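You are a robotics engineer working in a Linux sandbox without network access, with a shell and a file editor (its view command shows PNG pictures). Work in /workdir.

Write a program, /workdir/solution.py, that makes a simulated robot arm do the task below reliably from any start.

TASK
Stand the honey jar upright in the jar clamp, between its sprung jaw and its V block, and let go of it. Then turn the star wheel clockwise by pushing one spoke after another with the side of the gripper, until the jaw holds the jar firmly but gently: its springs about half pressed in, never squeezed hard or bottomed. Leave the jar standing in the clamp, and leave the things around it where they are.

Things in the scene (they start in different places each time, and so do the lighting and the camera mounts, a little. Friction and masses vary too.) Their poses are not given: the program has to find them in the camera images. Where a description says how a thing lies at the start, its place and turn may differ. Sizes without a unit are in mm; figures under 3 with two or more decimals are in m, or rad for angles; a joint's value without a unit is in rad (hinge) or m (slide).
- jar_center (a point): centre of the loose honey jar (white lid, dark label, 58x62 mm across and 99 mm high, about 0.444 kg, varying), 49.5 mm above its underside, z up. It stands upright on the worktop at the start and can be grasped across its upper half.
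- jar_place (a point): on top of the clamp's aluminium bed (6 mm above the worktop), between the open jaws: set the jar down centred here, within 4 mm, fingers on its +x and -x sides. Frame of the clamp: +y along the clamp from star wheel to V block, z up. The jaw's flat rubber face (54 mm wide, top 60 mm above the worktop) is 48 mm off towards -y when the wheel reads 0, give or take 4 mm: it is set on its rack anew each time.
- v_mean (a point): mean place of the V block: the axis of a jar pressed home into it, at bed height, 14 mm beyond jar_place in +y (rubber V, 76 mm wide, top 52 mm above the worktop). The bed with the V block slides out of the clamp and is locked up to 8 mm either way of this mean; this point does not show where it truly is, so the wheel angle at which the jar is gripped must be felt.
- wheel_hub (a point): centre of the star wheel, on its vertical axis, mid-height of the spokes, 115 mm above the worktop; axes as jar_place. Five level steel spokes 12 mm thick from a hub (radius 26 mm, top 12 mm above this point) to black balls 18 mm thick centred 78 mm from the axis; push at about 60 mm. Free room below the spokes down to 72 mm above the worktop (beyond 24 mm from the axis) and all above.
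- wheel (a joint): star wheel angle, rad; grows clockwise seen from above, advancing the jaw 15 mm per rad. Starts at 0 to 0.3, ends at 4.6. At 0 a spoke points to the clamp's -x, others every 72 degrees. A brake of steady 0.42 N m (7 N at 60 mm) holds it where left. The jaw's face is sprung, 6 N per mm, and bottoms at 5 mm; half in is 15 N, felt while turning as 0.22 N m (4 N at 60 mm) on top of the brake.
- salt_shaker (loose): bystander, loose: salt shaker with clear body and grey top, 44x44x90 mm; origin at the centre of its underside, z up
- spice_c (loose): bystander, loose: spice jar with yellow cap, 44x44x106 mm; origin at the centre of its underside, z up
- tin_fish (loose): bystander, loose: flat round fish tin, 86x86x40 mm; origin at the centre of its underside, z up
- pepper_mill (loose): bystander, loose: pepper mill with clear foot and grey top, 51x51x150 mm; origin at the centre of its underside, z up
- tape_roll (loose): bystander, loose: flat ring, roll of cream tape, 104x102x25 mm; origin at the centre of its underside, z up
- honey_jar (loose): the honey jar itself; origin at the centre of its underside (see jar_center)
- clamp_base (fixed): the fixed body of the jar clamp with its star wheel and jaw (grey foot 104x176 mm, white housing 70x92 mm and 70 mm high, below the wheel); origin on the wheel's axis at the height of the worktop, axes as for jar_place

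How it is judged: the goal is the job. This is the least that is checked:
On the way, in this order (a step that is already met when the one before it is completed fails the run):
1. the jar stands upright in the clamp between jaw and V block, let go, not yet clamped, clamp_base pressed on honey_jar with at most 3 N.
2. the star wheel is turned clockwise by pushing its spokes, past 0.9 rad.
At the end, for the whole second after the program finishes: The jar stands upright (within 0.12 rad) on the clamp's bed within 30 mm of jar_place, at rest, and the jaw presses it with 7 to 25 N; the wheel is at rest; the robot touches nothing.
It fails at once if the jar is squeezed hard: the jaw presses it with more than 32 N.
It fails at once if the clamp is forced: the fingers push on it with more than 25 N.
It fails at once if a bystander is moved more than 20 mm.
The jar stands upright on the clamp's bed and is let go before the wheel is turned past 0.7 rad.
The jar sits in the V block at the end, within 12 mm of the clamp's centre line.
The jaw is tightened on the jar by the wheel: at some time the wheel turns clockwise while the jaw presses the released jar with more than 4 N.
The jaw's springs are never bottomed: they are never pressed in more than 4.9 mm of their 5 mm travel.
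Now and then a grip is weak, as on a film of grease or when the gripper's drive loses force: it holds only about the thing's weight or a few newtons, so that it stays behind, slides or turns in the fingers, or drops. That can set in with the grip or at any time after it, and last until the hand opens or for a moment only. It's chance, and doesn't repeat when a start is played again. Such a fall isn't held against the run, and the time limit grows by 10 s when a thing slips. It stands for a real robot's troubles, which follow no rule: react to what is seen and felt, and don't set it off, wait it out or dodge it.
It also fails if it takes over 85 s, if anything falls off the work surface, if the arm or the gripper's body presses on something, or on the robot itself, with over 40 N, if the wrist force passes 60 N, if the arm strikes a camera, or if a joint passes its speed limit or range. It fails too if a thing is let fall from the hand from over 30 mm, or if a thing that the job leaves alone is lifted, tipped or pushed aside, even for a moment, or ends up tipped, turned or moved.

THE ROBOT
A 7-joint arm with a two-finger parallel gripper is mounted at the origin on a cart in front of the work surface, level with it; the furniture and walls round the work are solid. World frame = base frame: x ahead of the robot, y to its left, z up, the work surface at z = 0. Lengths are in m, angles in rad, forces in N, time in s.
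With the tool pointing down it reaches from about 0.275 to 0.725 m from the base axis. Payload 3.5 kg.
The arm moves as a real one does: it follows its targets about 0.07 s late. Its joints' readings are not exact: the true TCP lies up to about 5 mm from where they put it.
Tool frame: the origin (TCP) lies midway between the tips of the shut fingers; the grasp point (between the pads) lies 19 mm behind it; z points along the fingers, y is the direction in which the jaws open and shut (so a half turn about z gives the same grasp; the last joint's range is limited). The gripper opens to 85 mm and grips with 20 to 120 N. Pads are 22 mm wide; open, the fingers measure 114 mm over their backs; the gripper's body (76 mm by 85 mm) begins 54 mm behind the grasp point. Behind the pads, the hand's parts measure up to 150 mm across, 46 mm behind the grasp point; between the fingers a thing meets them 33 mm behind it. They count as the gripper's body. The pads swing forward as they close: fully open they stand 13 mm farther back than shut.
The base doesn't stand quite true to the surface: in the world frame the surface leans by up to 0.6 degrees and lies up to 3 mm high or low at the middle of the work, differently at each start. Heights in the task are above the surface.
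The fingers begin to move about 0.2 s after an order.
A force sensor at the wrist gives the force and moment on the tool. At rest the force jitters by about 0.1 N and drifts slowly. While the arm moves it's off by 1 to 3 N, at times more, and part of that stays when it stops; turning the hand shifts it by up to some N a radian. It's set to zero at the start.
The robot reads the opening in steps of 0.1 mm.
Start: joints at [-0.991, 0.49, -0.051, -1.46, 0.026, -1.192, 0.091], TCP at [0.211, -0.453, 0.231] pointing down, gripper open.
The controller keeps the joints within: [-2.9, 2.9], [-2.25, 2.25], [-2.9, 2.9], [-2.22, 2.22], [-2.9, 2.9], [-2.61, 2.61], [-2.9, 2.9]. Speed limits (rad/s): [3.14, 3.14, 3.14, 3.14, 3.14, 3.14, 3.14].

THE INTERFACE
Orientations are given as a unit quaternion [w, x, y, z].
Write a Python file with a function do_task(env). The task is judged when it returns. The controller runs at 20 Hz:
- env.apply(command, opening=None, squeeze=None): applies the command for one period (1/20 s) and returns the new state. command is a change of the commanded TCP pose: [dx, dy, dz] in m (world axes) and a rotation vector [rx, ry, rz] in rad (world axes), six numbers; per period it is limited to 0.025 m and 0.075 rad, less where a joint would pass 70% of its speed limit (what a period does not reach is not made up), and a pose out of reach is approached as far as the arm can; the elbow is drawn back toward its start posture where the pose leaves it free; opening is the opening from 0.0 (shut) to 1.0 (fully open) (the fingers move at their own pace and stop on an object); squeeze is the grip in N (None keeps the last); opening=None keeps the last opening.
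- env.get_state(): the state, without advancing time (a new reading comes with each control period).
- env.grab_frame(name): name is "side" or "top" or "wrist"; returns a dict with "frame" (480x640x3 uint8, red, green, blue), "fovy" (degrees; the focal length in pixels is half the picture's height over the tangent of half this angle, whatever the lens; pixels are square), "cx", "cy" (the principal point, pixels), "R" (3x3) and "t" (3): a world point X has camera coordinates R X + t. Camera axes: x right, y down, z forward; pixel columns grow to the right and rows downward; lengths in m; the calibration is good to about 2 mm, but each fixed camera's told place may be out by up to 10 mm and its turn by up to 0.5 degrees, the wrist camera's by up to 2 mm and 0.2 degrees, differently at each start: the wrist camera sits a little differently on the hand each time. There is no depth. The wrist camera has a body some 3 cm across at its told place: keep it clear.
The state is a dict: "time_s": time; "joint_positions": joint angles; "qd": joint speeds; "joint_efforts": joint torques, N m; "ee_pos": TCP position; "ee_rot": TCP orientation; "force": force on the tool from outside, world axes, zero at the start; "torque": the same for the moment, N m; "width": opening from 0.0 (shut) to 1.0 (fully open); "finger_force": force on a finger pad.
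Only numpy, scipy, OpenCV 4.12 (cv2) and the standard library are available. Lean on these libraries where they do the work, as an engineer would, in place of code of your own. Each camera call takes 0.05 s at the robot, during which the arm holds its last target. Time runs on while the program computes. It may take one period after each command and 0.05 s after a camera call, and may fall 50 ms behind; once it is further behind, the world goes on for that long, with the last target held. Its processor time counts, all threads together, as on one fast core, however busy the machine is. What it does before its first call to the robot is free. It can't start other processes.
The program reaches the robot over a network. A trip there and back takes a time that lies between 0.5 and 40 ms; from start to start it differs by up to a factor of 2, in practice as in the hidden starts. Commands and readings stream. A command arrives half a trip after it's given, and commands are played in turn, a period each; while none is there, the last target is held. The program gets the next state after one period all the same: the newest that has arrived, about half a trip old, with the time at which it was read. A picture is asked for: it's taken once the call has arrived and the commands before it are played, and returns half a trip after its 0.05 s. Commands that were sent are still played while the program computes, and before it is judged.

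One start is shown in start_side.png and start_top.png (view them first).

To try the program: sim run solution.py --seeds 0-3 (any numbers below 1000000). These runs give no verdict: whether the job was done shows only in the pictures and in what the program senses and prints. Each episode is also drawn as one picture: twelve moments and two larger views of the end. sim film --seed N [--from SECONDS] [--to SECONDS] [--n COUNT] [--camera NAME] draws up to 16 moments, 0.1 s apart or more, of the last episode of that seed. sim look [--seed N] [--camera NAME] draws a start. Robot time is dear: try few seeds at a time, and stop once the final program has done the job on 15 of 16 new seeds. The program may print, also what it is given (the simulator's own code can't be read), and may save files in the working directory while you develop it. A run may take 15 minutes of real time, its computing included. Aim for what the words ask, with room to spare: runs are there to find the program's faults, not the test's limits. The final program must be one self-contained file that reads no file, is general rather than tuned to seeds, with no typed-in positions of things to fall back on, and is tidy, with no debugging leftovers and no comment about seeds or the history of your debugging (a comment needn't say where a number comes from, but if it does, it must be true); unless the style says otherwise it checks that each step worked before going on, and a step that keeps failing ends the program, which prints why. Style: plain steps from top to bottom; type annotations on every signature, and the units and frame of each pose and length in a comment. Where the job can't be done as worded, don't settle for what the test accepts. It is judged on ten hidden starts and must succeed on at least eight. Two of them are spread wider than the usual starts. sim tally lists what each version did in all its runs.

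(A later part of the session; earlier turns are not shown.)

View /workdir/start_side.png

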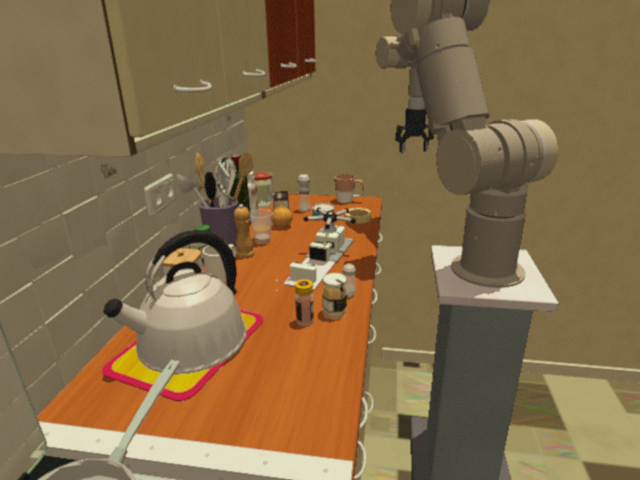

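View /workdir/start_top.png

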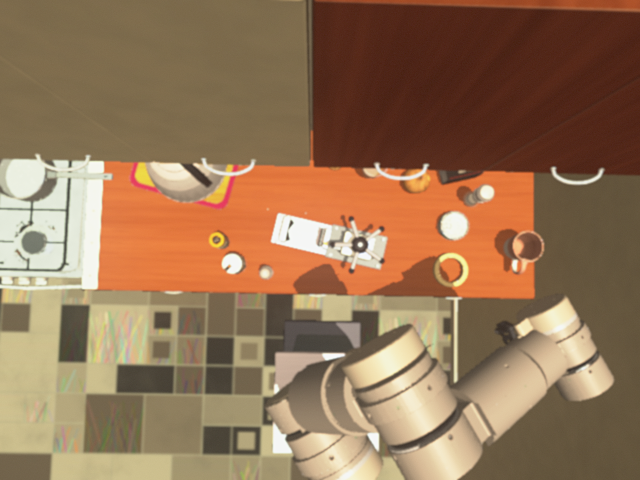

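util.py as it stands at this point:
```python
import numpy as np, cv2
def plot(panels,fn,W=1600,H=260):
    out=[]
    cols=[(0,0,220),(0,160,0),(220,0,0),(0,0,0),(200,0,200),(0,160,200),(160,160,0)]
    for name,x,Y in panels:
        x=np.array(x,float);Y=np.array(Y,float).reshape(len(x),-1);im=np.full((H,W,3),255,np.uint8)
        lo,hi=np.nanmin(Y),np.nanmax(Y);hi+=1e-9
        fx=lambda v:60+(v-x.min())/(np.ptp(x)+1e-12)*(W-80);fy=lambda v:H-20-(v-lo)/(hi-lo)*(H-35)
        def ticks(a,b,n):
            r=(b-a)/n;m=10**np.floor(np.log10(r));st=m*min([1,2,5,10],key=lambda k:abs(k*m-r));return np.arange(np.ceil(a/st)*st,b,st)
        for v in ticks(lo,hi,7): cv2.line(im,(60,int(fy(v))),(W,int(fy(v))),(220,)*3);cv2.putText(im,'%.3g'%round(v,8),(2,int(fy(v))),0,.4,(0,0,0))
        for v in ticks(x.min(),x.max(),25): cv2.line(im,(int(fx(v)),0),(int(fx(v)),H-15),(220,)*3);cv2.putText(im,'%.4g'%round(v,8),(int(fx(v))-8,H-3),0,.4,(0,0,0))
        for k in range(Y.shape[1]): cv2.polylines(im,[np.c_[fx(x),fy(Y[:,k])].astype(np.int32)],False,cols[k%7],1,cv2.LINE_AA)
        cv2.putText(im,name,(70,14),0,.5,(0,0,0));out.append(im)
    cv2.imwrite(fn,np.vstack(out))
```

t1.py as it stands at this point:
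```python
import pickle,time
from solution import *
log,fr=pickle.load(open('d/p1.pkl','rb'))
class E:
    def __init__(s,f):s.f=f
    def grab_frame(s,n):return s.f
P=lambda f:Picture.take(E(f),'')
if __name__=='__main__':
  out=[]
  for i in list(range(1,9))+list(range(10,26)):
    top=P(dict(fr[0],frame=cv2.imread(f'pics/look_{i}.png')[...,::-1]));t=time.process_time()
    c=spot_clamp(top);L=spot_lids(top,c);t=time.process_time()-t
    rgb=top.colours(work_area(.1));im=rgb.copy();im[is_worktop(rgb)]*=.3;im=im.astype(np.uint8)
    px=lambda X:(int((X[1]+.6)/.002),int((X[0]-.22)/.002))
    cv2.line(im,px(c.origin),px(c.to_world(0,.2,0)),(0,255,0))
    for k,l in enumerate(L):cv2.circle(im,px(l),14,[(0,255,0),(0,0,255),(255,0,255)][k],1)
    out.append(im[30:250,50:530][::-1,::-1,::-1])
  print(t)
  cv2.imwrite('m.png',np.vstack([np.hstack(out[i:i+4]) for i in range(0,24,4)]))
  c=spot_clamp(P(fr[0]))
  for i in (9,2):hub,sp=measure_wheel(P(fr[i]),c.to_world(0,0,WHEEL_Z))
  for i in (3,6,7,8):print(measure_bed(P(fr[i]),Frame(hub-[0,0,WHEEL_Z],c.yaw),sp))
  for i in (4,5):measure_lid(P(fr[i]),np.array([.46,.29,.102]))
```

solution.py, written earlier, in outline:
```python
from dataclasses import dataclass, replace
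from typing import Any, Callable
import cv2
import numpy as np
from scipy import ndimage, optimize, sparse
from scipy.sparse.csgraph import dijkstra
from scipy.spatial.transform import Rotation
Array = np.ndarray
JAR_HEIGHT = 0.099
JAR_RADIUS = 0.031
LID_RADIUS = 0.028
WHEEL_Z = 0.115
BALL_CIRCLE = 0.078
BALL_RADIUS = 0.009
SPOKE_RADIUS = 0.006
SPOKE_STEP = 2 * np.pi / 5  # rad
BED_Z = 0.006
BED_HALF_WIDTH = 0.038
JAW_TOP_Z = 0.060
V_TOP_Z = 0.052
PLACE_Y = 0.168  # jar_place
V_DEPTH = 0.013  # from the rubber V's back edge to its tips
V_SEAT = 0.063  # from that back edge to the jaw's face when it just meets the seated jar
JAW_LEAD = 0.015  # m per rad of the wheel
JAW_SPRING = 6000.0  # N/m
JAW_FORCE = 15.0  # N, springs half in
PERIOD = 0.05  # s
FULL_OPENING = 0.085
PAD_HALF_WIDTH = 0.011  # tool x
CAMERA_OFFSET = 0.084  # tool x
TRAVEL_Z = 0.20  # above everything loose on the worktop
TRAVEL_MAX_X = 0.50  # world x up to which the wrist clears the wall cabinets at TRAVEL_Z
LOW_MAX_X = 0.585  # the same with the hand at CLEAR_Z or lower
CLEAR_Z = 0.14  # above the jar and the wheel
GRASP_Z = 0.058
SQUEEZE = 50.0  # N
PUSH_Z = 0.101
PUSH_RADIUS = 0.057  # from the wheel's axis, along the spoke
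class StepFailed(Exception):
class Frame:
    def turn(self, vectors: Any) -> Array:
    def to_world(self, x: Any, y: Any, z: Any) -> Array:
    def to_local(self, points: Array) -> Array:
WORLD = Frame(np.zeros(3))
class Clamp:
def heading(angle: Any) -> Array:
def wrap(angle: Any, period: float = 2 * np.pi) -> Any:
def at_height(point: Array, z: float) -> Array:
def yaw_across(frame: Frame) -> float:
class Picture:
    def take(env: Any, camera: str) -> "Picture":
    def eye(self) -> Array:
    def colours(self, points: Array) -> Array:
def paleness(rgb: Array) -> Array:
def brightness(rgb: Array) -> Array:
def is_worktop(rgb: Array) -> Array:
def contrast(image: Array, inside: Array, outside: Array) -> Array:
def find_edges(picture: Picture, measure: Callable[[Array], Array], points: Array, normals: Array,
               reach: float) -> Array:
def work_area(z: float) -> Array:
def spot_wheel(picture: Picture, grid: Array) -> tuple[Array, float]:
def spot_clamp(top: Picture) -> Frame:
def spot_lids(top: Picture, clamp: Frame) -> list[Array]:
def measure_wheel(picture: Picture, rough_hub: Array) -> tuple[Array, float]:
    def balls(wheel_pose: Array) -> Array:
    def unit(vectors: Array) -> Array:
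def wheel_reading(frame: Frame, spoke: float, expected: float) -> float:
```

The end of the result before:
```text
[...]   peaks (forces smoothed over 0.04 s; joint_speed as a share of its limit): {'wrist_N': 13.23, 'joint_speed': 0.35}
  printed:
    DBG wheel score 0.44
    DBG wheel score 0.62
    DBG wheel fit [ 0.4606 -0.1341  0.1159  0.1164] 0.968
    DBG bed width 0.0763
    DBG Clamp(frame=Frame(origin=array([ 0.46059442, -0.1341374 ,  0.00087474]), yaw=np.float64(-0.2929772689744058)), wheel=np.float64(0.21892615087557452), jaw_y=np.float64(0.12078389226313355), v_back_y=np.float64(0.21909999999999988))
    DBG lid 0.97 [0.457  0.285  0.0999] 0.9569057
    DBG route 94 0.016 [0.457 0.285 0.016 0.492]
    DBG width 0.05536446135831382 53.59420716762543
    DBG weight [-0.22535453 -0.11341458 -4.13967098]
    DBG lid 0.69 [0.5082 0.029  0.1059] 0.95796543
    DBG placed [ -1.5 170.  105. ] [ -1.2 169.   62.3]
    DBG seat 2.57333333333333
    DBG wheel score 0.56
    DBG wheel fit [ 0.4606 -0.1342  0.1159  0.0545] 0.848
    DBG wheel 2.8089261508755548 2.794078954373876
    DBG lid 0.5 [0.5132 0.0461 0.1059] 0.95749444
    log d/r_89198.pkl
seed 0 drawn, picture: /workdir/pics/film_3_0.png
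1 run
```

```bash
cd /workdir; cat > v.py <<'E'
import pickle,sys
from util import *
log,fr,c=pickle.load(open(f'd/r_{sys.argv[1]}.pkl','rb'))
L=log if len(sys.argv)<3 else [l for l in log if float(sys.argv[2])<l['time_s']<float(sys.argv[3])]
g=lambda k:np.array([l[k] for l in L]);t=g('time_s')
tau=g('torque')[:,2]+np.cross(g('ee_pos')-c[0],g('force'))[:,2]
P=[('F',t,g('force')),('T',t,g('torque')),('tau',t,np.clip(tau,-.1,.9)),('z',t,g('ee_pos')[:,2]),('ff,width',t,np.c_[g('finger_force'),g('width')*85])]
plot(P,'m.png')
I=[f['frame'][...,::-1] for f in fr if f['name']=='wrist'][-9:]
while len(I)%3:I.append(I[0]*0)
cv2.imwrite('m2.png',np.vstack([np.hstack(I[i:i+3]) for i in range(0,len(I),3)]))
E
python3 v.py 89198
```

View /workdir/m.png

View /workdir/m2.png

View /workdir/pics/film_3_0.png

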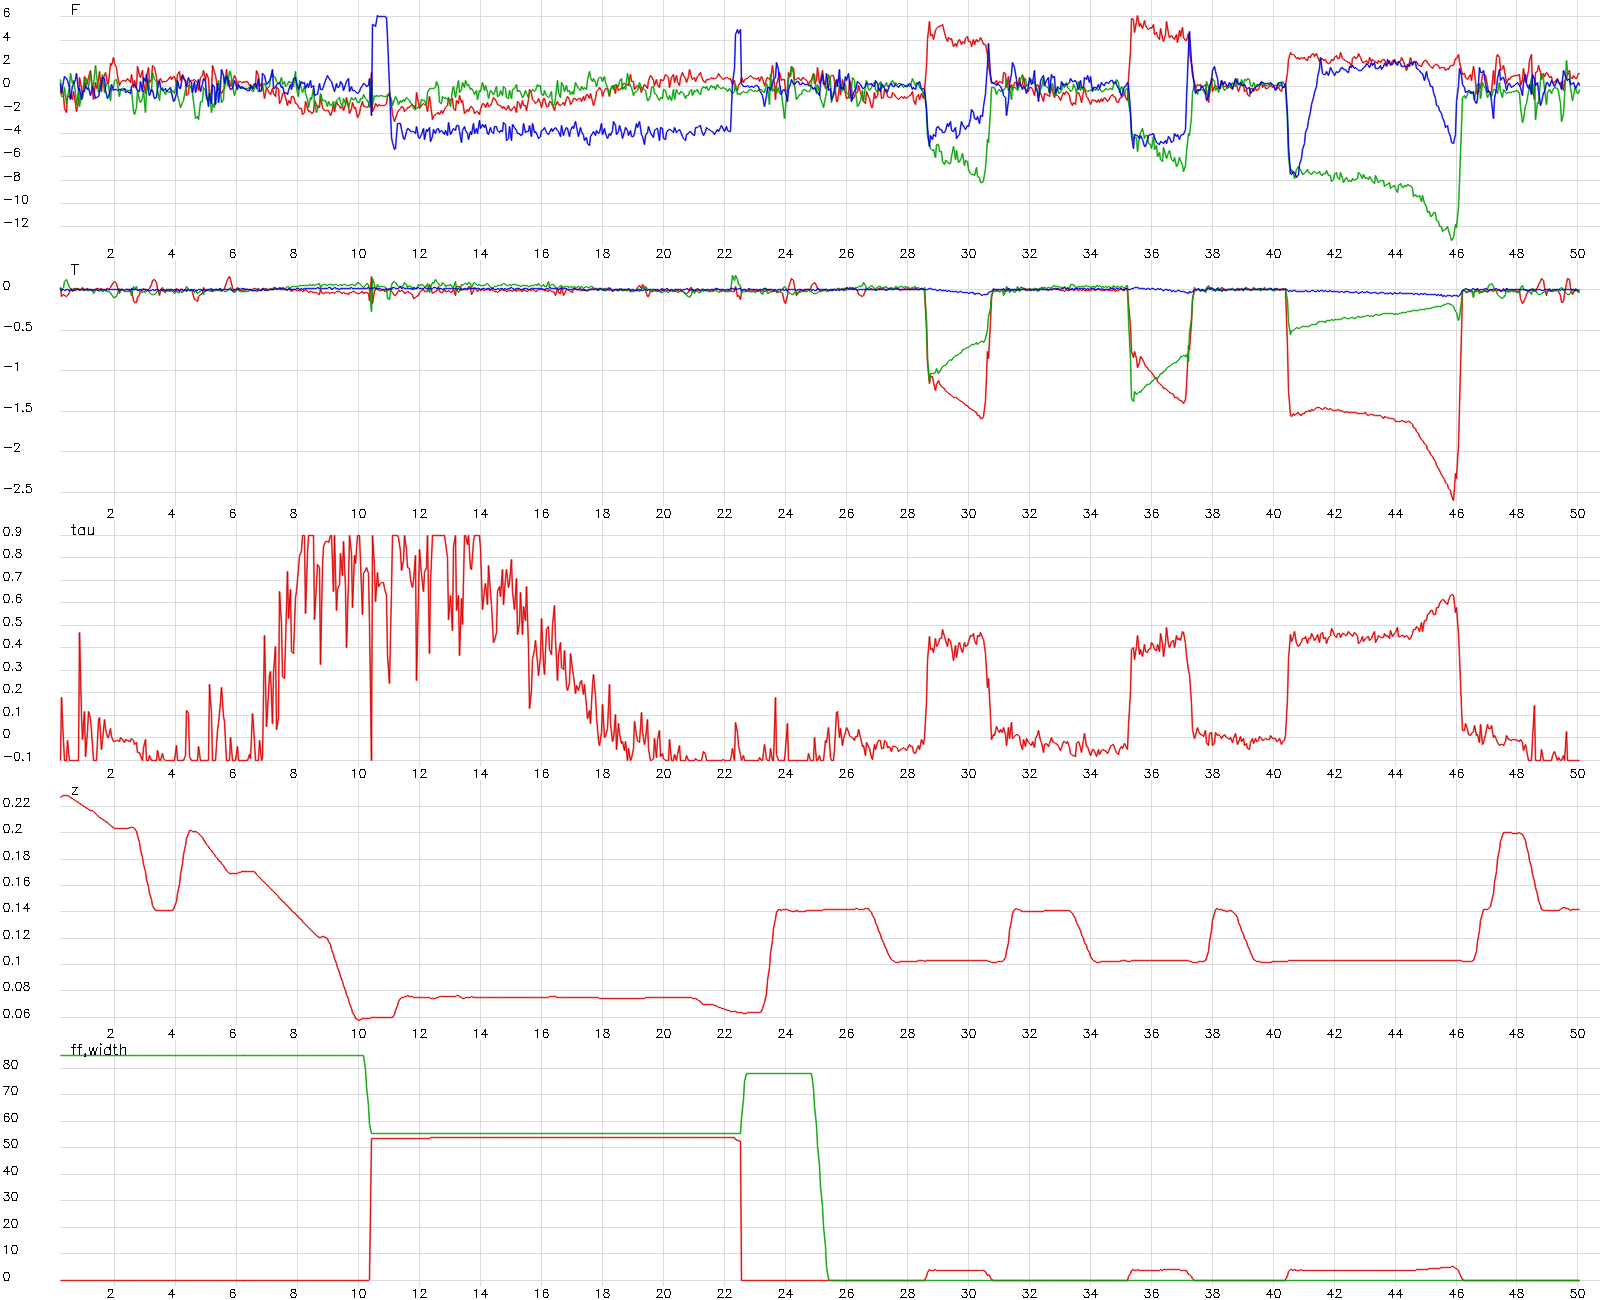

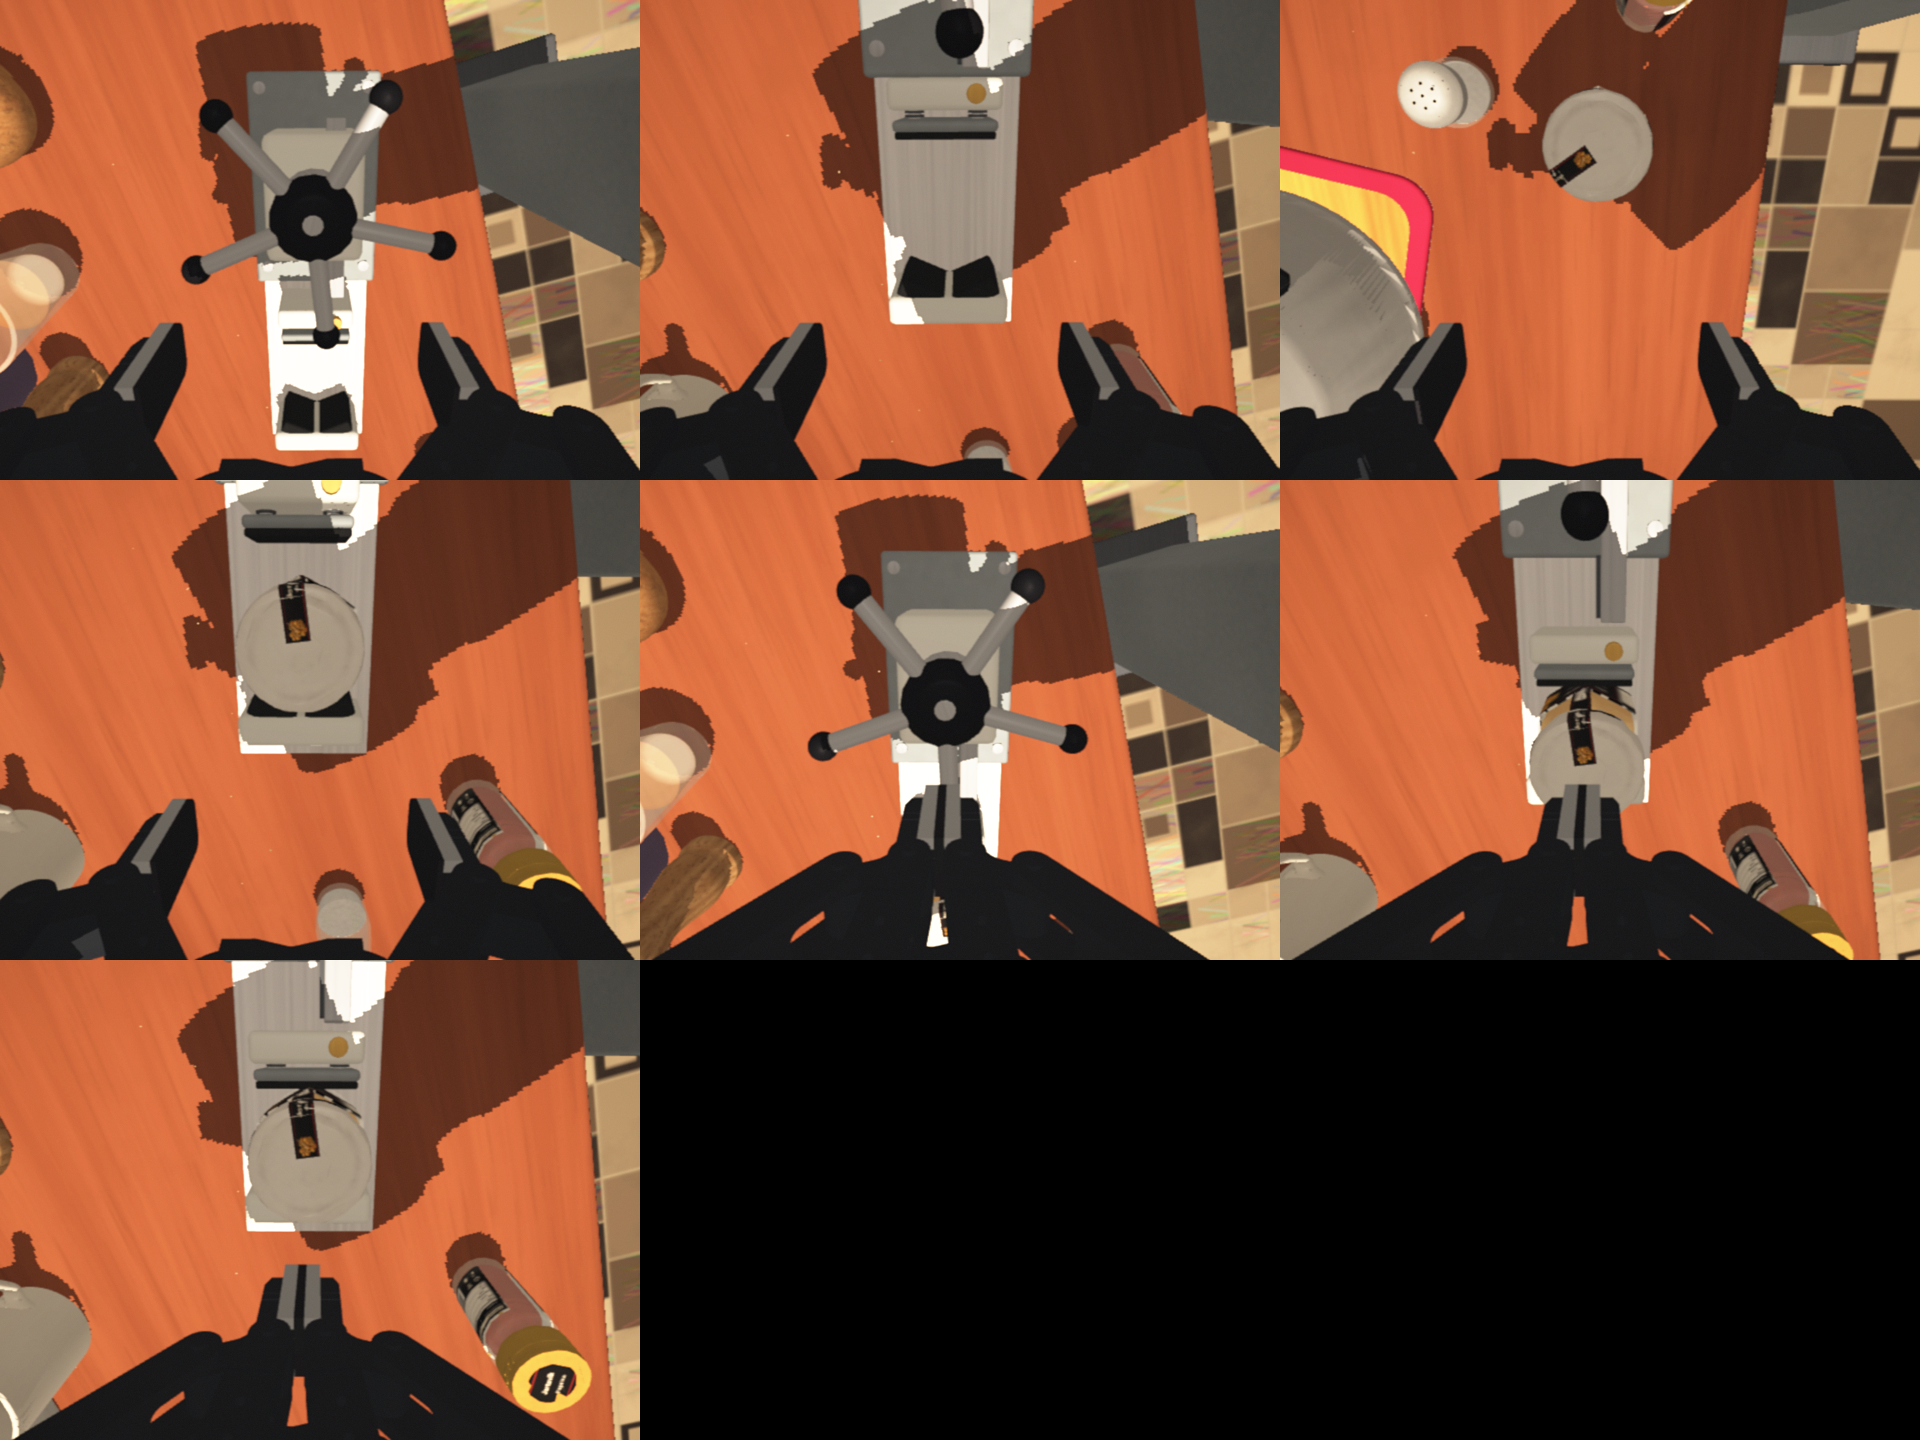

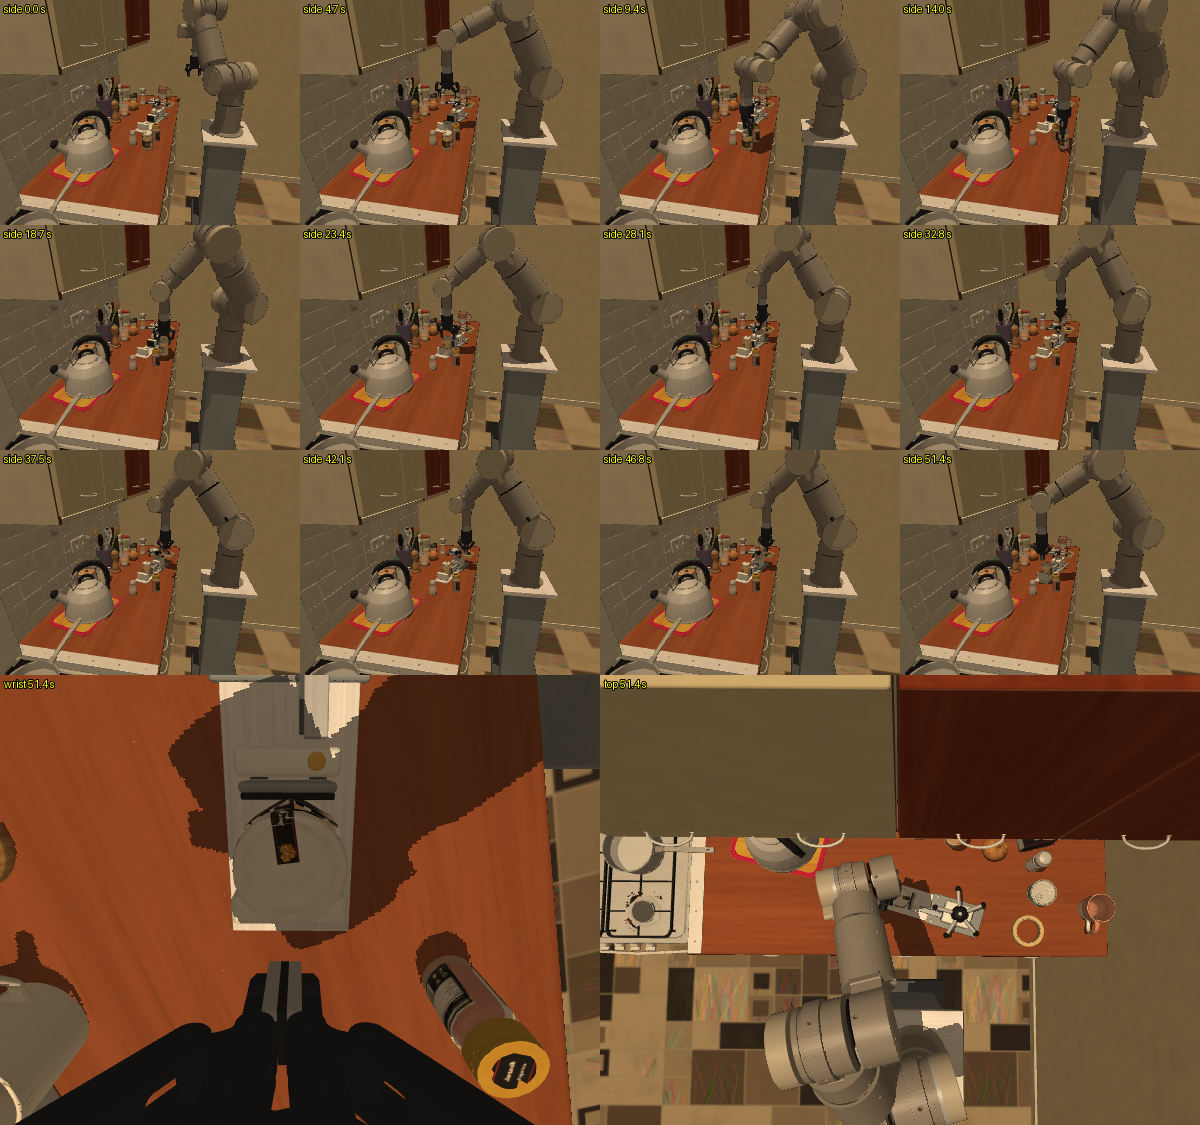

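```bash
cd /workdir; cat > sp.py <<'E'
import pickle,sys
from util import *
from solution import *
from t1 import P
def gap(pic,F,jy):
    xs=np.arange(-.035,.035,.0001);ys=np.arange(jy-.035,jy+.01,.0001)
    im=pic.colours(F.to_world(xs,ys[:,None],.060))
    v=np.log(im.max(-1));cols=(np.abs(xs)>.018)&(np.abs(xs)<.024)
    pr=np.median(v[:,cols],1);w=(ys>jy-.008)&(ys<jy+.005)
    d=ndimage.gaussian_filter1d(np.clip(pr,0,np.log(80)),3,order=1)
    back=ys[w][d[w].argmin()]
    im2=pic.colours(F.to_world(xs,ys[:,None],.066));h,s,_=cv2.split(cv2.cvtColor(im2,cv2.COLOR_RGB2HSV))
    m=ndimage.binary_opening((h>30)&(h<65)&(s>.33)&(ys[:,None]<jy-.008)&(np.abs(xs+.016)<.009),iterations=8)
    return back,ys[np.nonzero(m)[0]].mean(),im
if __name__=='__main__':
    log,fr,c=pickle.load(open(f'd/r_{sys.argv[1]}.pkl','rb'));F=Frame(c[0],c[1])
    I=[]
    for i,jy in ((2,c[3]),(-2,.156),(-1,.156)):
        b,p,im=gap(P(fr[i]),F,jy);print(b,p,b-p);I.append(im)
    cv2.imwrite('m2.png',np.hstack(I)[...,::-1])
    L=[l for l in log if 'dbg' in l];g=lambda k:np.array([l[k] for l in L])
    T,Fo,a=g('torque'),g('force'),g('dbg')[:,0]
    d=-Rotation.from_quat(g('ee_rot'),scalar_first=True).apply([1,0,0]);u=np.cross([0,0,1],d)
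    A=np.c_[(Fo*d).sum(1),Fo[:,2],np.ones(len(a))];print(np.linalg.lstsq(A,(T*u).sum(1),rcond=None)[0])
    T2=T-np.cross(.011*d,Fo*[0,0,1]);F2=np.cross([0,0,1],T2)/.2
    tau=T[:,2]+np.cross(g('ee_pos')-c[0],F2)[:,2]
    plot([('tau',a,np.c_[g('dbg')[:,1],tau])],'m.png',H=600)
E
python3 sp.py 89198
```

View /workdir/m.png

View /workdir/m2.png

```text
0.11738389226313445 0.09811869537260248 0.019265196890531966
0.15390000000000092 0.1367386366316787 0.01716136336832222
0.15360000000000093 0.13664144670050804 0.01695855329949289
[-0.18315862 -0.02063505  0.11363119]
[ WARN:0@0.844] global loadsave.cpp:1063 imwrite_ Unsupported depth image for selected encoder is fallbacked to CV_8U.
```

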